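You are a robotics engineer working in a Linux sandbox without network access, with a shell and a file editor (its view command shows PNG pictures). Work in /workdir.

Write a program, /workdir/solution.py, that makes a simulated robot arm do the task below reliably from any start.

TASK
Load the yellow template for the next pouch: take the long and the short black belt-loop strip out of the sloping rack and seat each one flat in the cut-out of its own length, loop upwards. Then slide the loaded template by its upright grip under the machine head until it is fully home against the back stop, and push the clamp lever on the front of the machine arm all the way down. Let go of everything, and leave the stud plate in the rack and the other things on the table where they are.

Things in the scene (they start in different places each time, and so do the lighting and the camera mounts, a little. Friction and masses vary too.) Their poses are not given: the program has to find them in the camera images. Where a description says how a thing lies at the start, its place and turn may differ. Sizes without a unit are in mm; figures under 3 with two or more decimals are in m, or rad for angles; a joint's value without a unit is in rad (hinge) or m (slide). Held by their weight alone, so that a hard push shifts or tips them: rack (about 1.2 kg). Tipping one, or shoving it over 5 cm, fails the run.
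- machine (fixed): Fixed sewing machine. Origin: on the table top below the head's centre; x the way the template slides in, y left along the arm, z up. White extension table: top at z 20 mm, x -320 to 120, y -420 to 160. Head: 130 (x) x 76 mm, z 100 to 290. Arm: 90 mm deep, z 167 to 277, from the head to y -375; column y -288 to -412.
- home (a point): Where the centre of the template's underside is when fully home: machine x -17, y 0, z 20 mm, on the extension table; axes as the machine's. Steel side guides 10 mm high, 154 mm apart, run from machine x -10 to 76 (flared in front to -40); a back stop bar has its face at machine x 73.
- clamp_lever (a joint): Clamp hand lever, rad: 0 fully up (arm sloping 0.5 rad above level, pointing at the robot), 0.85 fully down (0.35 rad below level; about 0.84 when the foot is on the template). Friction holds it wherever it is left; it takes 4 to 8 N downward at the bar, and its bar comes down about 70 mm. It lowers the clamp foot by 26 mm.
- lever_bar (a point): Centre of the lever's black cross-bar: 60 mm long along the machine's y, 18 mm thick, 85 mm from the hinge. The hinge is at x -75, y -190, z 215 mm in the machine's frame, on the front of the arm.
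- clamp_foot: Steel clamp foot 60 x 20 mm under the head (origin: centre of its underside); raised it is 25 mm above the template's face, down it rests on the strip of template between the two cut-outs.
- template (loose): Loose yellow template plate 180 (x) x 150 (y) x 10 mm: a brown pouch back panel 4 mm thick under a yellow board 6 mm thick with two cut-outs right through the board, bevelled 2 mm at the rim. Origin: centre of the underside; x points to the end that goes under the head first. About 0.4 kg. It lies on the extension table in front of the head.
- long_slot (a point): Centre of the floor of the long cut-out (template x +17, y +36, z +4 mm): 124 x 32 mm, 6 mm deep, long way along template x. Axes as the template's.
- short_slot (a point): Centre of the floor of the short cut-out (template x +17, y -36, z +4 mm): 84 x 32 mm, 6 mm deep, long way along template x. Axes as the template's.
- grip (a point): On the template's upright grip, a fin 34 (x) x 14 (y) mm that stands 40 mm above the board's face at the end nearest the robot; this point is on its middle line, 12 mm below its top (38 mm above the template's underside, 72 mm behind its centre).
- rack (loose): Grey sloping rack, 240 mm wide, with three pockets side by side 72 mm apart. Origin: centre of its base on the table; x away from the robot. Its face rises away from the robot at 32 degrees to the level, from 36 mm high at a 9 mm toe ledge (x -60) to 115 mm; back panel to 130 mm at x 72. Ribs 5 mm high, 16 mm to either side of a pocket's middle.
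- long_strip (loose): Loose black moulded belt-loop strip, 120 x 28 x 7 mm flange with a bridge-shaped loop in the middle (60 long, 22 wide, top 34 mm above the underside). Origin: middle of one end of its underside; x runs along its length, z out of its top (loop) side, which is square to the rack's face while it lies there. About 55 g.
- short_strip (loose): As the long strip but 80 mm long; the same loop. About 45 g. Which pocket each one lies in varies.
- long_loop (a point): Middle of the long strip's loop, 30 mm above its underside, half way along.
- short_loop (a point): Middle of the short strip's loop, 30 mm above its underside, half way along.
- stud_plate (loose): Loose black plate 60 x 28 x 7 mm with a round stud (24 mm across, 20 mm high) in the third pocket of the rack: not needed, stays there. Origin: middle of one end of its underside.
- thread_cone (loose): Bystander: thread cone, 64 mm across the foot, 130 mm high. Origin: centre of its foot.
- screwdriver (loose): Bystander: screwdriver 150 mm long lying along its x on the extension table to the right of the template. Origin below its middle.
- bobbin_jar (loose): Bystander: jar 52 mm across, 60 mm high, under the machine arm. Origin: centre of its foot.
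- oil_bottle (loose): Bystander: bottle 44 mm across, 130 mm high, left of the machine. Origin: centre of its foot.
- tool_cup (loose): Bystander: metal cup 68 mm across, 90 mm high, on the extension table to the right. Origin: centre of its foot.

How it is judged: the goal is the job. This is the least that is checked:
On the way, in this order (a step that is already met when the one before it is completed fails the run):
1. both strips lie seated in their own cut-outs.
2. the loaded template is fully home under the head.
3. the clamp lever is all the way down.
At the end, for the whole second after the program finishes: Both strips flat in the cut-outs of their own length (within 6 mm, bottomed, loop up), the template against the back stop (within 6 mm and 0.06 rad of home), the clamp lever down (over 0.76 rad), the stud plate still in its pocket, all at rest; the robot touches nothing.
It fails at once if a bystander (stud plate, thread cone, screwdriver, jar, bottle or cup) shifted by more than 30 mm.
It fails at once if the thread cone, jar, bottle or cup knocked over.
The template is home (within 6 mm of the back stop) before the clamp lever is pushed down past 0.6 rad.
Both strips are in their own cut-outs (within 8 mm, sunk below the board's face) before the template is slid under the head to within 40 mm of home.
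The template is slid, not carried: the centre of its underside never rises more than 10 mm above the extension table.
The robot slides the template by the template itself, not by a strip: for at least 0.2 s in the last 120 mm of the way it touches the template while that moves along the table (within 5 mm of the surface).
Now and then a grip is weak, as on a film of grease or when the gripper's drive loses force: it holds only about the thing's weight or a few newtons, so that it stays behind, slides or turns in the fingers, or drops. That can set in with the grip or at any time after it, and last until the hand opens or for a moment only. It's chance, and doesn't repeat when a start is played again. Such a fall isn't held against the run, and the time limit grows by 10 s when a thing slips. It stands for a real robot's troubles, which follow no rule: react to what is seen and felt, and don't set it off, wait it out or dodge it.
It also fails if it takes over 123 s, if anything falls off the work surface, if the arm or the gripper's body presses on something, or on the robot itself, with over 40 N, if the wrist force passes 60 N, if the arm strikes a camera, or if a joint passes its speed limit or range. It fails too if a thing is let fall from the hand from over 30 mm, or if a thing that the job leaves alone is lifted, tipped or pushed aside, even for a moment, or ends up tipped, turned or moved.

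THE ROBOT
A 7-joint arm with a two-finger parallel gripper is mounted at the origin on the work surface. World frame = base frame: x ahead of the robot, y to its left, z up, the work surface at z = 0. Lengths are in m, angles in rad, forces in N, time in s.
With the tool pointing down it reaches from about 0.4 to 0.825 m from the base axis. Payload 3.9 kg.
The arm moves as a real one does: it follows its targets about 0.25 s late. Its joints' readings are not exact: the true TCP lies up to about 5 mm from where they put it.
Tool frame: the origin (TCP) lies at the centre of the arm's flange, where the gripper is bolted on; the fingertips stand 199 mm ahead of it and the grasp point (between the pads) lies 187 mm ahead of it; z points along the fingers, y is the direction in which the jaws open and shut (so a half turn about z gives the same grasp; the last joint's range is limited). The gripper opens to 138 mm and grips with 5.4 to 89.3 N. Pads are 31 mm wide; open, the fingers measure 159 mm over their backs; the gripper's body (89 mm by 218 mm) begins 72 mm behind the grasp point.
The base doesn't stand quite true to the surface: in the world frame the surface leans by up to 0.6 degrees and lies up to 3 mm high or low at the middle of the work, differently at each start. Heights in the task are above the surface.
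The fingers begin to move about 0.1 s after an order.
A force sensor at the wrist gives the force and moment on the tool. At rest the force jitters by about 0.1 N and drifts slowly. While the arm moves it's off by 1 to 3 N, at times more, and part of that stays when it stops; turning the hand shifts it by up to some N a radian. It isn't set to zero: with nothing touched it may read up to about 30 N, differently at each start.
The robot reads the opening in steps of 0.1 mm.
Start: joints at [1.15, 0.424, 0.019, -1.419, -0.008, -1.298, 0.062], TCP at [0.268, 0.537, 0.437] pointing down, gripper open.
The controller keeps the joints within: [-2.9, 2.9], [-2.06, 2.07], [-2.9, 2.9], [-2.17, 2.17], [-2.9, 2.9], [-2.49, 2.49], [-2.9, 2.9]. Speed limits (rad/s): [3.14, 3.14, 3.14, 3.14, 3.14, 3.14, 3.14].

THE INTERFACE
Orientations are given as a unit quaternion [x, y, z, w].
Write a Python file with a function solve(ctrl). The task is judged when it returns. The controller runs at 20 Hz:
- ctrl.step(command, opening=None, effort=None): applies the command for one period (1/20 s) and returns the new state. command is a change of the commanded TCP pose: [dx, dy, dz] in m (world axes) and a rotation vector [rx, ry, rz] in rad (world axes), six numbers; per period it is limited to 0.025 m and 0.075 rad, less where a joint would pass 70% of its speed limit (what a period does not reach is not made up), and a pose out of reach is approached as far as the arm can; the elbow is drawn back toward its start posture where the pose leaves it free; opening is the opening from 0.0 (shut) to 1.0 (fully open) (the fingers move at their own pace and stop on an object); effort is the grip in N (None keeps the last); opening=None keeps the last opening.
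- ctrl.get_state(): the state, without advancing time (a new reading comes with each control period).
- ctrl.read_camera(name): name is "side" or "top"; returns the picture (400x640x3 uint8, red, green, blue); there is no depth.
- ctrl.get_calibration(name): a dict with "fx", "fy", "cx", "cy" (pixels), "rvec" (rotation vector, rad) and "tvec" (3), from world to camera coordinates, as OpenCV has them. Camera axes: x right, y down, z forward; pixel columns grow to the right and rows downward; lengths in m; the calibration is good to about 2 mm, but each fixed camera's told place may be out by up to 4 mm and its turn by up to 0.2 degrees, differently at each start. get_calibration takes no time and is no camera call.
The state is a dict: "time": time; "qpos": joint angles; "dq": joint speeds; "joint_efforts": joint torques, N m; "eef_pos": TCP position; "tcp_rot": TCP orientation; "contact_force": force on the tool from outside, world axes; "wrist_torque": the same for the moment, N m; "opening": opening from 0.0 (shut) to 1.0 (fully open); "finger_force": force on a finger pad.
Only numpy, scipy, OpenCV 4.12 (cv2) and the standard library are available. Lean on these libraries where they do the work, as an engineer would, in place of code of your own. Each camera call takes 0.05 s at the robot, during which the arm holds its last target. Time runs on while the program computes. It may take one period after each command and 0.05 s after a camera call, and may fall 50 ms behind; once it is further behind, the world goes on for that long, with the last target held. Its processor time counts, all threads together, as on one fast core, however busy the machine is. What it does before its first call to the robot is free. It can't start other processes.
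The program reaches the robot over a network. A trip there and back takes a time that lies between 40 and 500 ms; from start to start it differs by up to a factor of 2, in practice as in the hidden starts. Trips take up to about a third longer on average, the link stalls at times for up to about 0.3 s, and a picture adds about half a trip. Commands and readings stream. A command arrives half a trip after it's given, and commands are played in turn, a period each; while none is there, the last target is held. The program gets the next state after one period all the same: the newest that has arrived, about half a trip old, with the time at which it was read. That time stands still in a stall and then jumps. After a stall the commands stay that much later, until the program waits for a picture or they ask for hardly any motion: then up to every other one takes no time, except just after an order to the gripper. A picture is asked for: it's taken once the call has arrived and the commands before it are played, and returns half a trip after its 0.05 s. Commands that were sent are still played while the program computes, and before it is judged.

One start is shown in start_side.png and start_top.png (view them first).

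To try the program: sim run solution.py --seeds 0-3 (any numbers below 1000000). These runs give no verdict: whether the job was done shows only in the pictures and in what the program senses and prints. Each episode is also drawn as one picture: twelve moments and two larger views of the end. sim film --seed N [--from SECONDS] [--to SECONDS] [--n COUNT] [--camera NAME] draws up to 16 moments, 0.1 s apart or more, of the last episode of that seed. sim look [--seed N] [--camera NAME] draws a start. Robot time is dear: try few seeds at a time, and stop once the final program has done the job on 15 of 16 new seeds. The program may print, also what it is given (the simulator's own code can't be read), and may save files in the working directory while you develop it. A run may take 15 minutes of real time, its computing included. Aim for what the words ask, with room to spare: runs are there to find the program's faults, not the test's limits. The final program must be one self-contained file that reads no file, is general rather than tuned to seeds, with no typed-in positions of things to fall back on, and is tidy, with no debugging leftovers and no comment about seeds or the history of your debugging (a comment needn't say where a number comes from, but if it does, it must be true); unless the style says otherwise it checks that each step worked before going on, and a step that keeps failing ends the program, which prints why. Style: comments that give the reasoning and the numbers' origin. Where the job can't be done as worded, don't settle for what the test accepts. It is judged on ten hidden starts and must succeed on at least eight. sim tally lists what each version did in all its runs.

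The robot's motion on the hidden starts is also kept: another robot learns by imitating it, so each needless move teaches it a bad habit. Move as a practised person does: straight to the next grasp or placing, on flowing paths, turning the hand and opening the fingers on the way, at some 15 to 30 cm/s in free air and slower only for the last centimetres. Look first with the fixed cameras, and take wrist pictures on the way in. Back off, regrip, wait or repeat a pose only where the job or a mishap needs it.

View /workdir/start_side.png

View /workdir/start_top.png

```bash
cd /workdir; ls -la; sim --help; sim run --help; sim film --help; sim look --help; nproc; python3 -V; python3 -c "import matplotlib, PIL"
```

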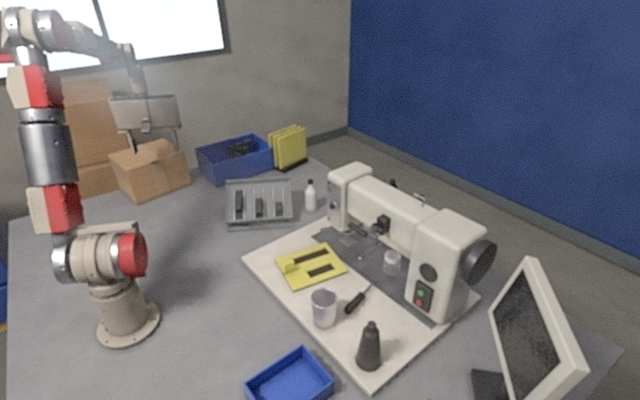

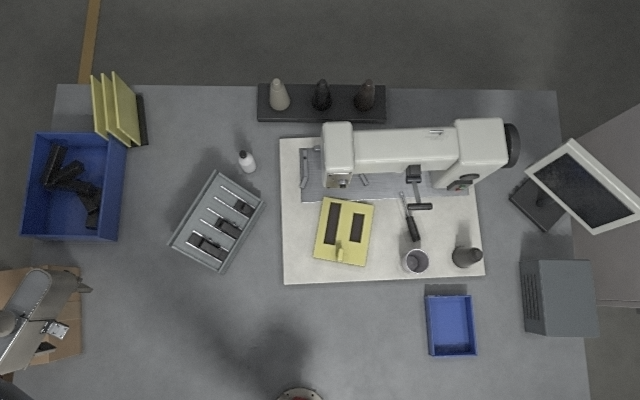

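```text
total 696
drwxr-xr-x  3 agent agent   4096 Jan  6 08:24 .
drwxr-xr-x 23 root  root    4096 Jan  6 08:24 ..
drwxr-xr-x  2 agent agent   4096 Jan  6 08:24 pics
-rw-r--r--  1 agent agent 374940 Jan  1  1970 start_side.png
-rw-r--r--  1 agent agent 320306 Jan  1  1970 start_top.png
usage: sim [-h] {run,look,film,tally} ...

positional arguments:
  {run,look,film,tally}

options:
  -h, --help            show this help message and exit
usage: sim run [-h] [--seeds SEEDS] [--film] program

positional arguments:
  program

options:
  -h, --help     show this help message and exit
  --seeds SEEDS
  --film
usage: sim film [-h] [--seed SEED] [--from START] [--to STOP] [--n N]
                [--camera CAMERA]

options:
  -h, --help       show this help message and exit
  --seed SEED
  --from START
  --to STOP
  --n N
  --camera CAMERA
usage: sim look [-h] [--seed SEED] [--camera CAMERA]

options:
  -h, --help       show this help message and exit
  --seed SEED
  --camera CAMERA
4
Python 3.13.15
Traceback (most recent call last):
  File "<string>", line 1, in <module>
    import matplotlib, PIL
ModuleNotFoundError: No module named 'matplotlib'
```

```bash
cd /workdir; mkdir -p data; cat > grab.py <<'E'
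import numpy as np, cv2, pickle, os, time
def solve(ctrl):
    s=ctrl.get_state()
    d={'state':s}
    for n in ('top','side'):
        d[n]=[ctrl.read_camera(n) for _ in range(3)]
        d[n+'_cal']=ctrl.get_calibration(n)
        print(n,d[n+'_cal'],ctrl.get_state()['time'])
    print(s, [a for a in dir(ctrl) if a[0]!='_'])
    pickle.dump(d,open('/workdir/data/g_%d.pkl'%time.time_ns(),'wb'))
E
sim run grab.py --seeds 0-3; ls data pics; sim look --seed 0 --camera top
```

```text
seed 0: ran (4.39 s)
  peaks (forces smoothed over 0.04 s; joint_speed as a share of its limit): {'wrist_N': 0.18, 'joint_speed': 0.0}
  printed:
    top {'fx': 431.8703649406821, 'fy': 431.8703649406821, 'cx': 312.1934739032133, 'cy': 194.6544224046798, 'rvec': array([ 2.07916106, -2.13055519,  0.22306843]), 'tvec': array([-0.021088  ,  0.60790985,  1.17853743])} 1.3833
    side {'fx': 365.15457887535996, 'fy': 365.15457887535996, 'cx': 316.1496173118123, 'cy': 202.9853911334031, 'rvec': array([ 2.07446329, -0.64505249,  0.3557232 ]), 'tvec': array([-0.50544126,  0.30374836,  0.97564105])} 2.9333
    {'time': 0.0, 'qpos': array([ 1.15364987,  0.42436162,  0.02614775, -1.42801477, -0.00329488,
           -1.29402037,  0.06058411]), 'dq': array([-0.00255132, -0.00294739, -0.00248559, -0.00173751,  0.00182205,
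           -0.00141251,  0.00090489]), 'joint_efforts': array([ -0.11253464, -42.36181656,  -1.00121928,  12.16377679,
            -0.9357339 ,  -0.11118153,   0.06019803]), 'eef_pos': array([0.26178902, 0.53844303, 0.43342612]), 'tcp_rot': array([ 0.84782303,  0.53026053, -0.00410632, -0.00173877]), 'contact_force': array([  7.15203386,  13.69398292, -22.93408908]), 'wrist_torque': array([ 0.3174608 , -0.41494073, -0.15116267]), 'finger_force': 0.0, 'opening': 1.0000436109899693} ['Unreachable', 'get_calibration', 'get_state', 'read_camera', 'step']
seed 1: ran (4.22 s)
  peaks (forces smoothed over 0.04 s; joint_speed as a share of its limit): {'wrist_N': 0.93, 'joint_speed': 0.01}
  printed:
    top {'fx': 431.8703649406821, 'fy': 431.8703649406821, 'cx': 312.1934739032133, 'cy': 194.6544224046798, 'rvec': array([ 2.06302988, -2.1482072 ,  0.22472339]), 'tvec': array([0.00186427, 0.60747075, 1.20104328])} 1.3083
    side {'fx': 365.15457887535996, 'fy': 365.15457887535996, 'cx': 316.1496173118123, 'cy': 202.9853911334031, 'rvec': array([ 2.0801456 , -0.6892127 ,  0.32445818]), 'tvec': array([-0.48362387,  0.32910686,  0.97953327])} 2.775
    {'time': 0.0, 'qpos': array([ 1.15364615,  0.43371248,  0.02603583, -1.42044568, -0.0034755 ,
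           -1.29408598,  0.06057979]), 'dq': array([-0.02271188, -0.01291451,  0.00704219,  0.01551076,  0.01290289,
            0.00276709,  0.01284679]), 'joint_efforts': array([ -0.29271203, -27.95342885,  -1.79388246,  20.4654377 ,
            -0.86413732,  -0.05174732,   0.05899155]), 'eef_pos': array([0.26338181, 0.54187641, 0.4307708 ]), 'tcp_rot': array([ 0.84785782,  0.53020002, -0.00485864, -0.00120473]), 'contact_force': array([  2.02483202, -13.09211007,  -5.9148697 ]), 'wrist_torque': array([-0.13656667,  0.04620951, -0.16994738]), 'finger_force': 0.0, 'opening': 1.0000436109899693} ['Unreachable', 'get_calibration', 'get_state', 'read_camera', 'step']
seed 2: ran (3.94 s)
  peaks (forces smoothed over 0.04 s; joint_speed as a share of its limit): {'wrist_N': 0.02, 'joint_speed': 0.0}
  printed:
    top {'fx': 431.8703649406821, 'fy': 431.8703649406821, 'cx': 312.1934739032133, 'cy': 194.6544224046798, 'rvec': array([ 1.99779821, -2.21213993,  0.24160718]), 'tvec': array([0.02578605, 0.60983606, 1.19874363])} 1.1917
    side {'fx': 365.15457887535996, 'fy': 365.15457887535996, 'cx': 316.1496173118123, 'cy': 202.9853911334031, 'rvec': array([ 2.09506929, -0.67729864,  0.36332797]), 'tvec': array([-0.50737497,  0.31281801,  0.98327993])} 2.5083
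    {'time': 0.0, 'qpos': array([ 1.15025644,  0.42434801,  0.02598803, -1.41976855, -0.00309161,
           -1.29462713,  0.06487004]), 'dq': array([ 1.28352323e-03,  2.37642908e-05,  1.49653002e-03, -5.62565795e-04,
            1.06070091e-03,  2.08852698e-04,  2.86940088e-04]), 'joint_efforts': array([-6.92879495e-02, -4.25382306e+01, -1.66288970e+00,  1.93676904e+01,
           -9.98627725e-01, -1.68075678e-01,  2.48110756e-05]), 'eef_pos': array([0.26446043, 0.53936298, 0.43665228]), 'tcp_rot': array([ 0.84992134,  0.52689333, -0.00102863, -0.00400927]), 'contact_force': array([ -0.535206  ,  -4.95829373, -19.69132503]), 'wrist_torque': array([ 0.20335786,  0.2566922 , -0.07183377]), 'finger_force': 0.0, 'opening': 1.0000436109899693} ['Unreachable', 'get_calibration', 'get_state', 'read_camera', 'step']
seed 3: ran (3.62 s)
  peaks (forces smoothed over 0.04 s; joint_speed as a share of its limit): {'wrist_N': 0.34, 'joint_speed': 0.0}
  printed:
    top {'fx': 431.8703649406821, 'fy': 431.8703649406821, 'cx': 312.1934739032133, 'cy': 194.6544224046798, 'rvec': array([ 2.13440427, -2.0878315 ,  0.19840444]), 'tvec': array([-0.01983779,  0.58544868,  1.20921572])} 1.0417
    side {'fx': 365.15457887535996, 'fy': 365.15457887535996, 'cx': 316.1496173118123, 'cy': 202.9853911334031, 'rvec': array([ 2.06941402, -0.65836476,  0.37951514]), 'tvec': array([-0.48943252,  0.30242643,  0.9562208 ])} 2.2083
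    {'time': 0.0, 'qpos': array([ 1.14473413,  0.42438864,  0.02583959, -1.42793638, -0.00354346,
           -1.29384746,  0.05819097]), 'dq': array([ 0.00212173, -0.00019646,  0.00050882, -0.00276247,  0.00181731,
           -0.0058623 , -0.00084968]), 'joint_efforts': array([ -0.2464375 , -42.39729229,  -1.45305948,  12.00345078,
            -0.81977809,  -0.16144847,   0.0716878 ]), 'eef_pos': array([0.2667521 , 0.5360418 , 0.43346102]), 'tcp_rot': array([ 0.84960506,  0.52740233, -0.00390051, -0.00167701]), 'contact_force': array([6.47495699, 0.01141526, 0.67782814]), 'wrist_torque': array([ 0.00154065, -0.09064268, -0.04763088]), 'finger_force': 0.0, 'opening': 1.0000436109899693} ['Unreachable', 'get_calibration', 'get_state', 'read_camera', 'step']
4 run
data:
g_1799223884269113638.pkl
g_1799223884327452205.pkl
g_1799223884358834461.pkl
g_1799223884361266575.pkl

pics:
picture: /workdir/pics/look_1.png
```

```bash
cd /workdir; cat > v1.py <<'E'
import numpy as np, cv2, pickle, glob
from scipy.spatial.transform import Rotation as R
T=[];S=[]
for i,f in enumerate(sorted(glob.glob('data/g_*'))):
    d=pickle.load(open(f,'rb'))
    for n in ('top','side'):
        c=d[n+'_cal']; Rm=R.from_rotvec(c['rvec']).as_matrix(); print(n,-Rm.T@c['tvec'], Rm[2], np.std(d[n][0].astype(float)-d[n][1])/1.414)
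    T.append(cv2.resize(d['top'][0][90:320,140:540,::-1],None,fx=2.4,fy=2.4,interpolation=cv2.INTER_CUBIC))
    S.append(cv2.resize(d['side'][0][140:370,170:570,::-1],None,fx=2.4,fy=2.4,interpolation=cv2.INTER_CUBIC))
for n,L in (('t',T),('s',S)):
    cv2.imwrite(n+'.png',np.vstack([np.hstack(L[:2]),np.hstack(L[2:])]))
E
python3 v1.py
```

View /workdir/t.png

View /workdir/s.png

```text
top [ 0.33497726 -0.0247391   1.30097062] [ 0.19781501  0.01405713 -0.98013857] 1.640281765185957
side [ 0.01372361 -0.79525647  0.782779  ] [ 0.49794688  0.67457783 -0.54497124] 3.2600701329749593
top [ 0.33235697 -0.01311091  1.30342555] [ 0.21866608 -0.01829687 -0.97562819] 1.645704052783238
side [ 0.03573417 -0.80341472  0.82181004] [ 0.48627572  0.6614525  -0.57097856] 3.2554482033973122
top [ 0.34022874 -0.03892547  1.28128013] [ 0.21454931  0.00241296 -0.97671018] 1.6013490354339461
side [ 0.04208839 -0.81934385  0.79152613] [ 0.47873116  0.68585883 -0.54810049] 3.336464516012965
top [ 0.33576258 -0.0212623   1.30320396] [ 0.21414808 -0.00113557 -0.97680055] 1.66084593493692
side [ 0.04816974 -0.79994571  0.81206855] [ 0.46888062  0.67773551 -0.56641464] 3.0283691363877243
```

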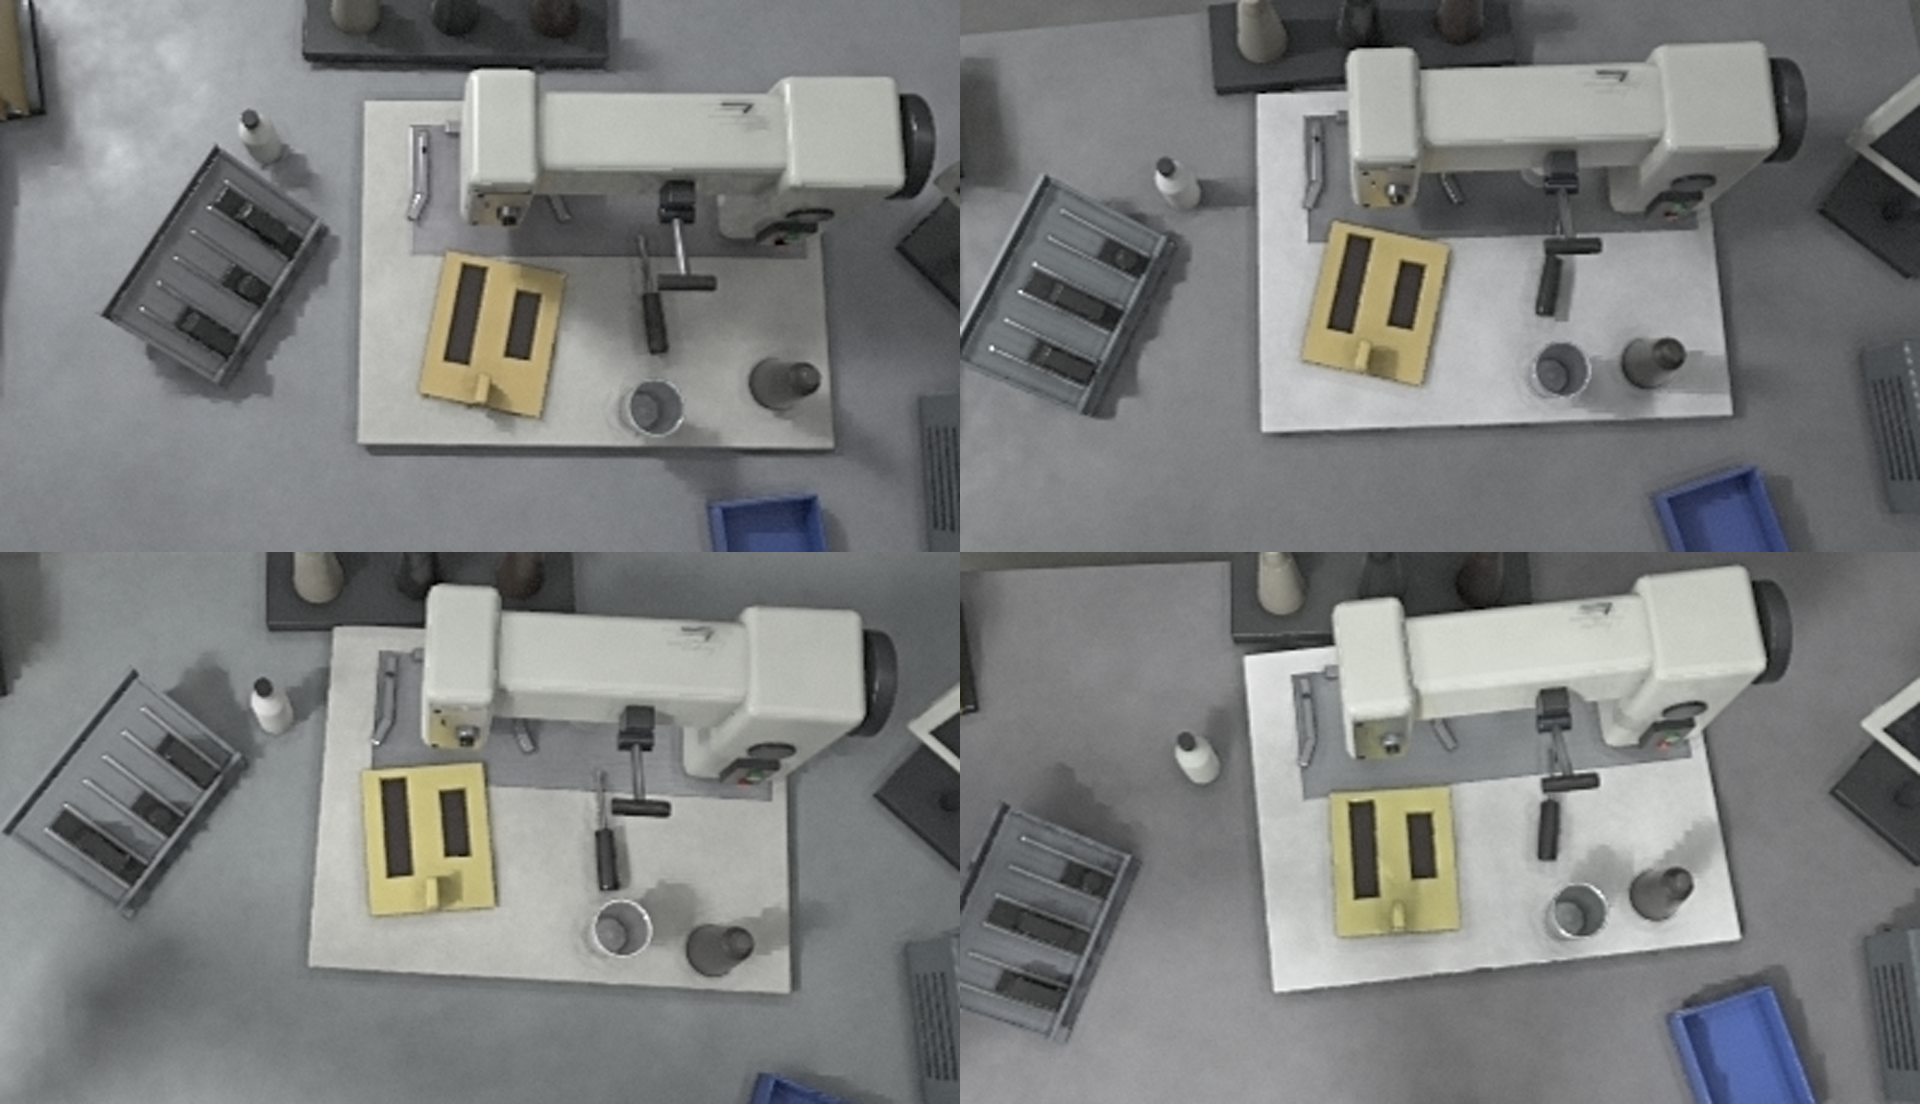

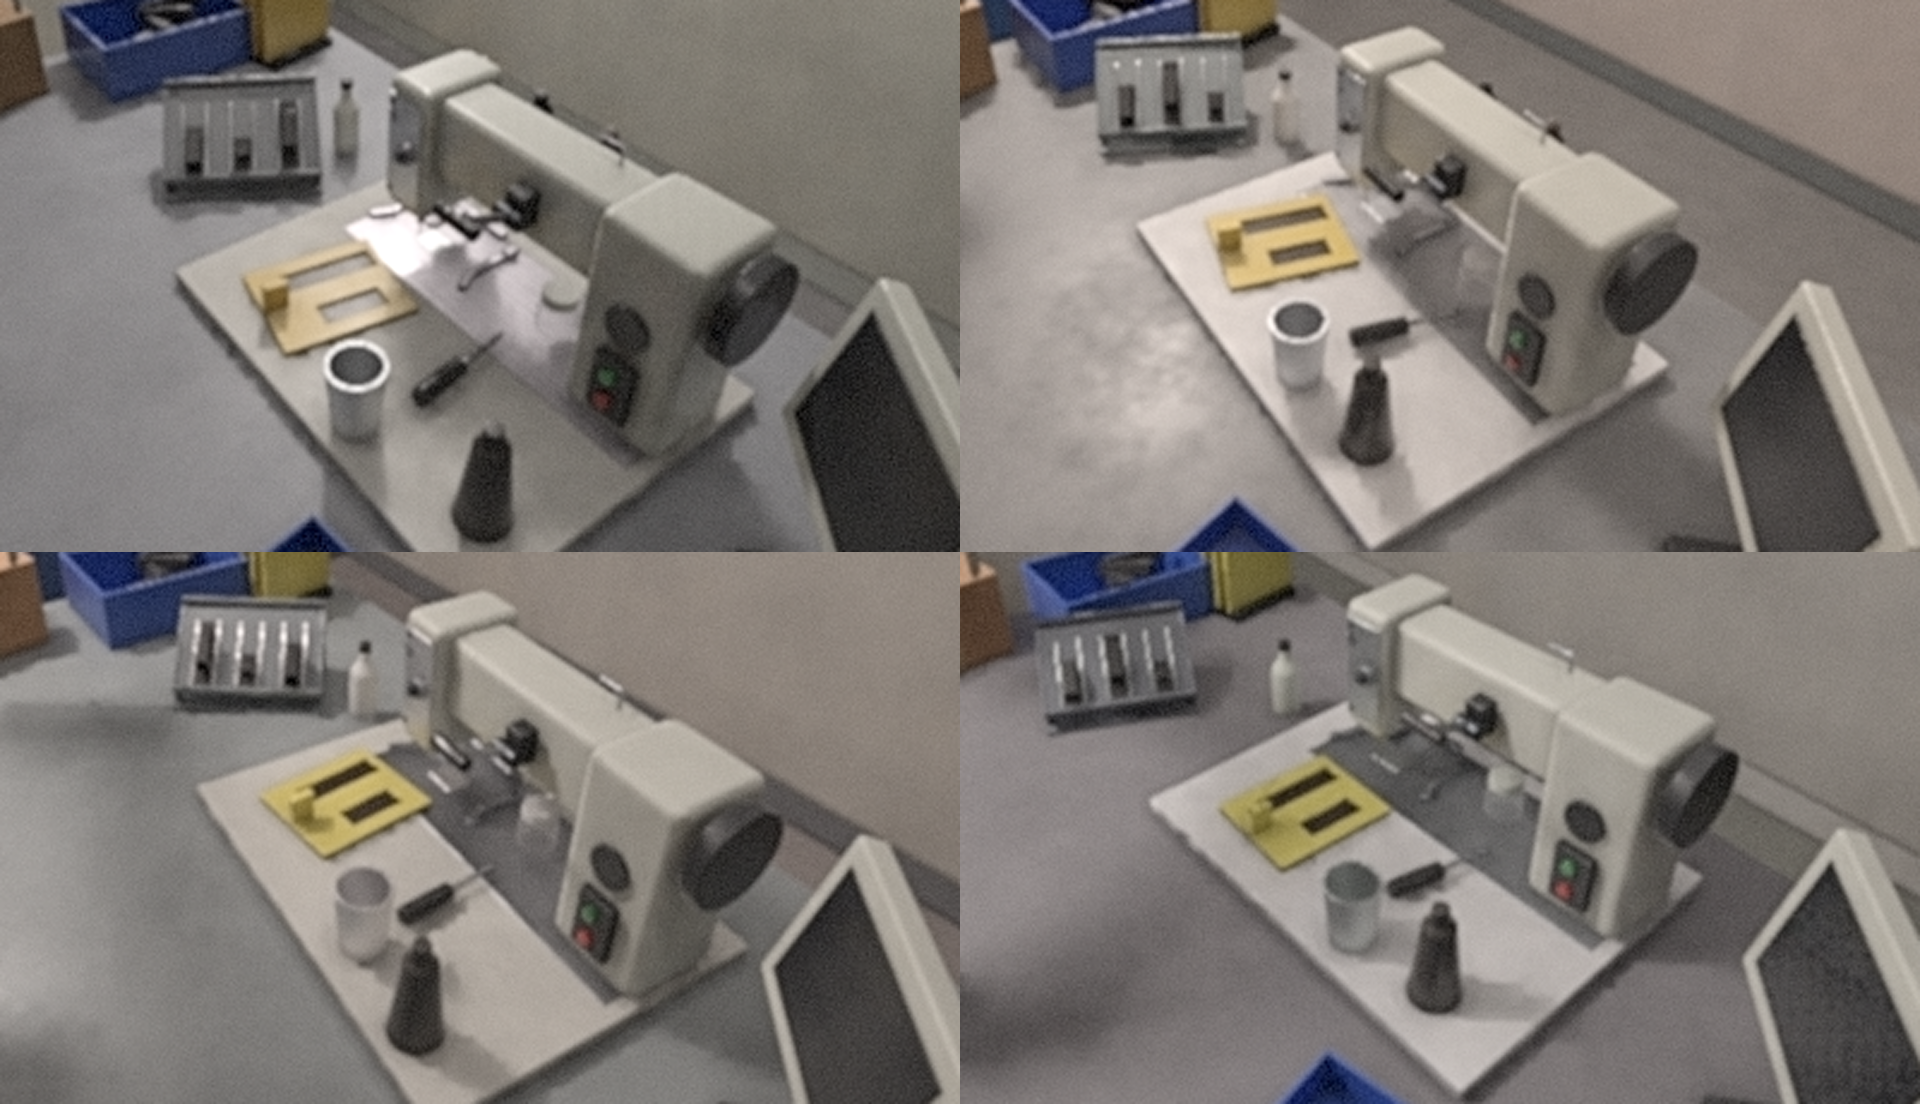

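```bash
cd /workdir; cat > v2.py <<'E'
import numpy as np, cv2, pickle, glob
from scipy.spatial.transform import Rotation as R
D=[pickle.load(open(f,'rb')) for f in sorted(glob.glob('data/g_*'))]
def z(im,x,y,w,h,k): return cv2.resize(im[y:y+h,x:x+w,::-1],None,fx=k,fy=k,interpolation=cv2.INTER_CUBIC)
def av(d,n): return np.clip(np.mean(d[n],0)*1.3,0,255).astype(np.uint8)
r=[z(av(d,'top'),x,y,120,120,5) for d,(x,y) in zip(D,[(170,140),(125,150),(130,130)])]
t=[z(av(D[0],'top'),290,110,120,120,5),z(av(D[0],'side'),70,60,120,120,5),z(av(D[2],'side'),70,60,120,120,5)]
cv2.imwrite('t.png',np.vstack([np.hstack(r),np.hstack(t)]))
E
python3 v2.py
```

View /workdir/t.png

View /workdir/pics/look_1.png

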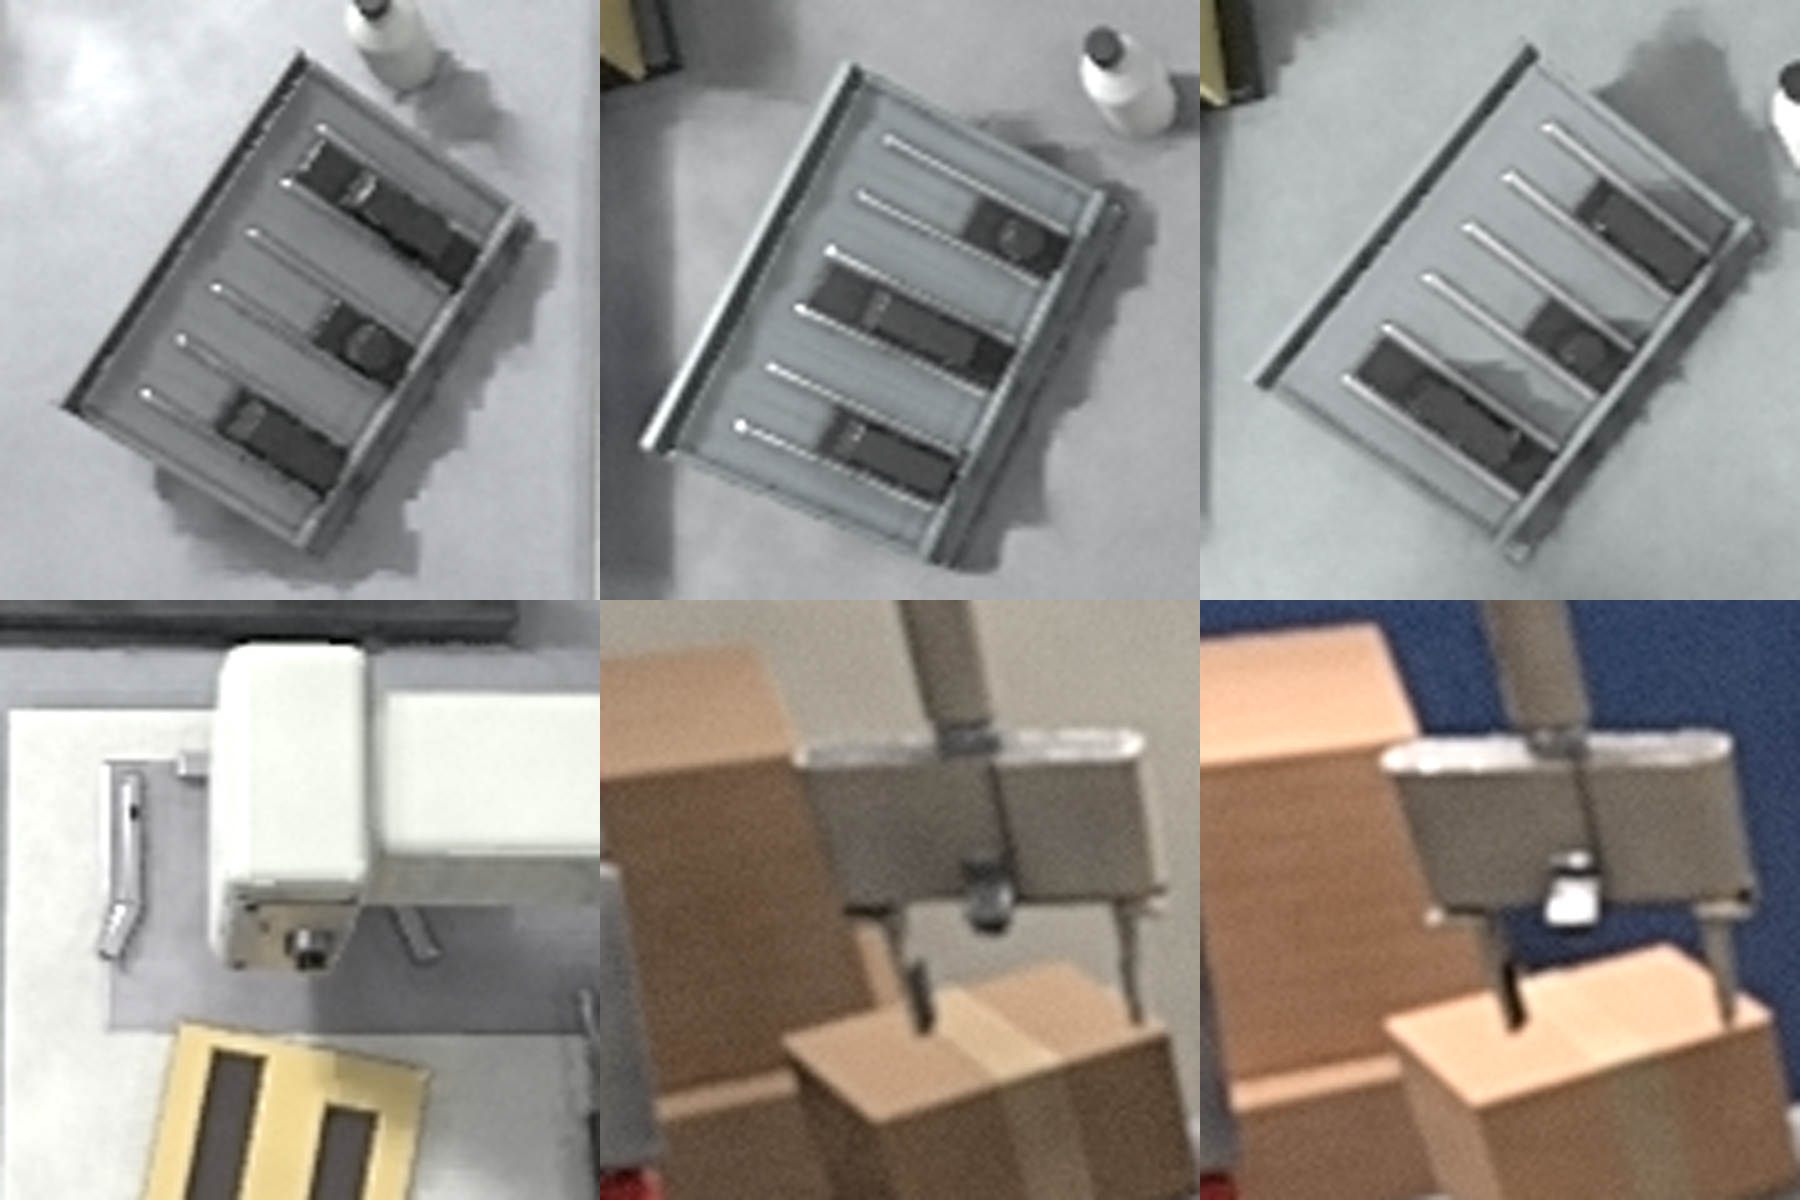

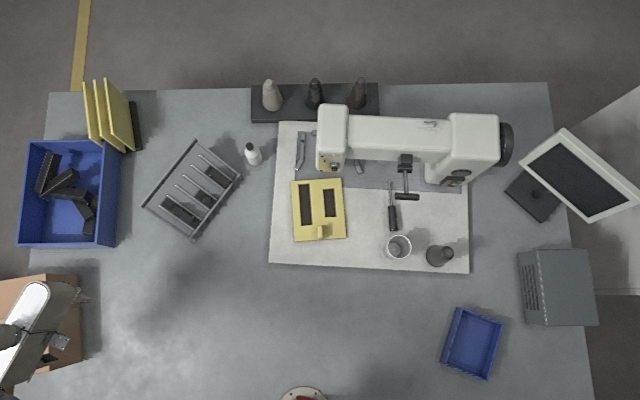

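```bash
cd /workdir; cat > vis.py <<'E'
import itertools
import cv2
import numpy as np
from scipy.ndimage import map_coordinates
from scipy.optimize import least_squares, minimize
from scipy.spatial.transform import Rotation as Rot

MM = 1e-3
def pose(xyz=(0,0,0), yaw=0., pitch=0., roll=0.):
    T=np.eye(4); T[:3,:3]=Rot.from_euler('ZYX',[yaw,pitch,roll]).as_matrix(); T[:3,3]=xyz; return T
def apply(T,p): return np.asarray(p)@T[:3,:3].T+T[:3,3]
def yaw_of(T): return np.arctan2(T[1,0],T[0,0])
class View:
    def __init__(s,img,cal):
        s.rgb=img.astype(np.float32)
        s.R=Rot.from_rotvec(cal['rvec']).as_matrix(); s.t=np.asarray(cal['tvec'],float)
        s.f=np.array([cal['fx'],cal['fy']]); s.c=np.array([cal['cx'],cal['cy']])
        s.eye=-s.R.T@s.t
        s.grey=cv2.cvtColor(s.rgb,cv2.COLOR_RGB2GRAY)
        s.yellow=np.minimum(s.rgb[...,0],s.rgb[...,1])-s.rgb[...,2]
    def project(s,p):
        q=p@s.R.T+s.t; return q[...,:2]/q[...,2:]*s.f+s.c
    def on_plane(s,uv,z):
        uv=np.asarray(uv,float); d=np.concatenate([(uv-s.c)/s.f,np.ones(uv.shape[:-1]+(1,))],-1)@s.R
        return s.eye+d*((z-s.eye[2])/d[...,2:])
def sample(im,uv,order=1):
    return map_coordinates(im,[uv[...,1],uv[...,0]],order=order,mode='nearest')
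def ortho(v,T,xr,yr,res,im=None):
    X,Y=np.meshgrid(np.arange(xr[1],xr[0],-res),np.arange(yr[1],yr[0],-res),indexing='ij')
    uv=v.project(apply(T,np.stack([X,Y,0*X],-1))).astype(np.float32)
    return cv2.remap(v.rgb if im is None else im,uv[...,0],uv[...,1],cv2.INTER_CUBIC)
def edge_points(segs,step=6.):
    """segs: (a,b) in mm; the high side is on the left going a->b seen from above"""
    P,D=[],[]
    for a,b in segs:
        a,b=np.array(a,float),np.array(b,float); L=np.linalg.norm(b-a); n=max(2,int(L/step))
        P+= [a+(b-a)*(i+.5)/n for i in range(n)]; D+=[(b-a)/L]*n
    return np.array(P)*MM,np.array(D)
def rect(cx,cy,hx,hy,z,inside=True,trim=4):
    s=[((cx-hx+trim,cy-hy,z),(cx+hx-trim,cy-hy,z)),((cx+hx,cy-hy+trim,z),(cx+hx,cy+hy-trim,z)),
       ((cx+hx-trim,cy+hy,z),(cx-hx+trim,cy+hy,z)),((cx-hx,cy+hy-trim,z),(cx-hx,cy-hy+trim,z))]
    return s if inside else [(b,a) for a,b in s]
def find_edges(v,im,T,model,reach,min_step):
    P,D=model
    uv=v.project(apply(T,P)); t=v.project(apply(T,P+D*MM))-uv; t/=np.linalg.norm(t,axis=1,keepdims=True)
    n=np.stack([t[:,1],-t[:,0]],1)
    s=np.arange(-reach-1,reach+1.01,.25)
    prof=np.mean([sample(im,uv[:,None]+s[:,None]*n[:,None]+k*t[:,None]) for k in (-1,0,1)],0)
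    from scipy.ndimage import gaussian_filter1d
    g=gaussian_filter1d(prof,2.5,axis=1,order=1,mode='nearest')*4
    k=g[:,3:-3].argmax(1)+3; i=np.arange(len(k)); a,b,c=g[i,k-1],g[i,k],g[i,k+1]
    ok=(b>min_step)&(b>=a)&(b>=c)
    off=s[k]+.125*(a-c)/np.minimum(a-2*b+c,-1e-6)
    return uv+off[:,None]*n,n,ok
def fit_edges(v,im,T,model,min_step,reaches=(4,2,1.5)):
    for reach in reaches:
        hit,n,ok=find_edges(v,im,T,model,reach,min_step)
        res=lambda x:((v.project(apply(T@pose((x[0],x[1],0),x[2]),model[0]))-hit)*n).sum(1)[ok]
        r=least_squares(res,np.zeros(3),loss='cauchy',f_scale=reach/4,x_scale=[1e-3,1e-3,1e-2])
        T=T@pose((r.x[0],r.x[1],0),r.x[2])
    return T,(np.abs(r.fun)<.8).sum()/len(ok)
TEMPLATE=edge_points(rect(0,0,90,75,9)+rect(17,36,62,16,7,False)+rect(17,-36,42,16,7,False))
def find_template(v):
    mask=(v.yellow>0.2*v.grey+8).astype(np.uint8)
    best=(None,0)
    for c in cv2.findContours(mask,cv2.RETR_EXTERNAL,cv2.CHAIN_APPROX_SIMPLE)[0]:
        if cv2.contourArea(c)<1500: continue
        (x,y),(w,h),a=cv2.minAreaRect(v.on_plane(c[:,0],.03)[:,:2].astype(np.float32))
        if abs(max(w,h)-.18)>.025 or abs(min(w,h)-.15)>.025: continue
        a=np.radians(a)+(np.pi/2 if h>w else 0)
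        for yaw in (a,a+np.pi):
            r=fit_edges(v,v.yellow,pose((x,y,.02),yaw),TEMPLATE,3)
            if r[1]>best[1]: best=r
    return best
TABLE=edge_points([((-320,155,20),(-320,-415,20)),((115,160,20),(-315,160,20)),((-315,-420,20),(-130,-420,20)),((120,70,20),(120,155,20))],10)
def find_machine(v,Tt):
    lg=np.log(cv2.GaussianBlur(v.grey,(0,0),1.0)+10)
    P,D=TABLE; P,D=P[::3],D[::3]; N=np.cross([0,0,1],D)*5*MM
    best=(-9,None)
    g=np.stack(np.meshgrid(np.arange(.11,.26,.005),np.arange(-.08,.081,.005),[0]),-1).reshape(-1,3)
    for yaw in yaw_of(Tt)+np.arange(-.4,.41,.02):
        T=pose((Tt[0,3],Tt[1,3],0),yaw)
        a,b=[sample(lg,v.project(apply(T,g[:,None]+P+k*N)),0) for k in (1,-1)]
        sc=np.clip(a-b,-.15,.15).mean(1); k=sc.argmax()
        if sc[k]>best[0]: best=(sc[k],T@pose(g[k]))
    return fit_edges(v,v.grey,best[1],TABLE,3)
SLOPE=np.radians(32)
FACE=pose((-.060,0,.036),0,-SLOPE)
def find_rack(v):
    lg=np.log(v.grey+10)
    dark=cv2.morphologyEx(cv2.GaussianBlur(lg,(0,0),1),cv2.MORPH_BLACKHAT,cv2.getStructuringElement(cv2.MORPH_ELLIPSE,(19,19)))
    uv=np.argwhere(dark[::2,::2]>.25)[:,::-1]*2
    c=v.on_plane(uv,.065); r=np.hypot(c[:,0],c[:,1]); c=c[(r>.4)&(r<.85)]
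    D=apply(FACE,np.array([(x,y+k,10) for x in (10,30,50) for y in (-72,0,72) for k in(-7,7)])*MM)
    L=apply(FACE,np.array([(x,y,0) for x in (10,30,50,90,130) for y in (-100,-36,36,100)]+[(135,y,0) for y in (-72,0,72)]+[(-5,y,9) for y in (-72,0,72)])*MM)
    mid=D.mean(0); best=(-9,None)
    for turn in np.arange(-.9,.91,.06):
        yaw=np.arctan2(c[:,1],c[:,0])+turn
        Rm=Rot.from_euler('z',yaw).as_matrix()
        o=c-Rm@mid; o[:,2]=0
        d,l=[sample(lg,v.project(o[:,None]+Q@Rm.transpose(0,2,1)),0) for Q in (D,L)]
        sc=l.mean(1)-d.mean(1)-.5*(l.std(1)+d.std(1)); k=sc.argmax()
        if sc[k]>best[0]: best=(sc[k],pose(o[k],yaw[k]))
    return best[1],best[0]
E
cat > v3.py <<'E'
from vis import *
import pickle,glob,time
A=[];B=[]
for f in sorted(glob.glob('data/g_*')):
    d=pickle.load(open(f,'rb')); v=View(d['top'][0],d['top_cal']); s=View(d['side'][0],d['side_cal'])
    t=time.time();T,q=find_template(v);t1=time.time();M,qm=find_machine(v,T);t2=time.time();K,qk=find_rack(v);t3=time.time()
    for n,X,qq in(('T',T,q),('M',M,qm),('K',K,qk),('T in M',np.linalg.inv(M)@T,0),('Tside',*fit_edges(s,s.yellow,T,TEMPLATE,2)),('Mside',*fit_edges(s,s.grey,M,TABLE,2))): print(n,(X[:3,3]*1e3).round(1),round(yaw_of(X),3),round(qq,2))
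    print(t1-t,t2-t1,t3-t2)
    A.append(ortho(v,M@pose((0,0,.02)),(-.34,.14),(-.44,.18),.001)); B.append(np.vstack([ortho(w,K@FACE@pose((0,0,.007)),(-.03,.17),(-.14,.14),.0006)*1.5 for w in (v,s)]))
cv2.imwrite('t.png',np.vstack([np.hstack(A[:2]),np.hstack(A[2:])])[...,::-1]);cv2.imwrite('s.png',np.hstack(B)[...,::-1])
E
python3 v3.py 2>&1 | grep -v WARN
```

View /workdir/t.png

View /workdir/s.png

```text
T [ 492.6 -104.4   20. ] -0.176 1.0
M [676.8 -98.6   0. ] 0.013 0.86
K [553.8 230.7   0. ] 1.071 0.57
T in M [-184.3   -3.4   20. ] -0.19 0
Tside [ 489.1 -107.9   20. ] -0.165 0.82
Mside [672.3 -98.9   0. ] 0.013 0.71
0.015436410903930664 0.2327885627746582 0.19775962829589844
T [554.7 -32.3  20. ] -0.314 1.0
M [718.7 -56.5   0. ] -0.066 1.0
K [593.3 336.1   0. ] 1.082 0.56
T in M [-165.2   13.4   20. ] -0.248 0
Tside [553.3 -27.8  20. ] -0.31 0.82
Mside [714.8 -55.6   0. ] -0.067 0.75
0.013688087463378906 0.19443583488464355 0.17586946487426758
T [572.6 -50.2  20. ] 0.05 0.99
M [726.9 -87.4   0. ] -0.08 0.99
K [626.1 304.5   0. ] 1.02 0.53
T in M [-156.7   24.8   20. ] 0.129 0
Tside [566.7 -51.   20. ] 0.055 0.77
Mside [720.1 -90.1   0. ] -0.079 0.88
0.013205766677856445 0.19575285911560059 0.1527111530303955
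T [543.1 -43.9  20. ] 0.022 0.98
M [717.5 -27.1   0. ] 0.072 0.85
K [481.  393.1   0. ] 1.192 0.53
T in M [-175.1   -4.2   20. ] -0.05 0
Tside [545.  -56.7  20. ] 0.016 0.83
Mside [717.7 -38.5   0. ] 0.069 0.85
0.013122320175170898 0.19187688827514648 0.1588132381439209
```

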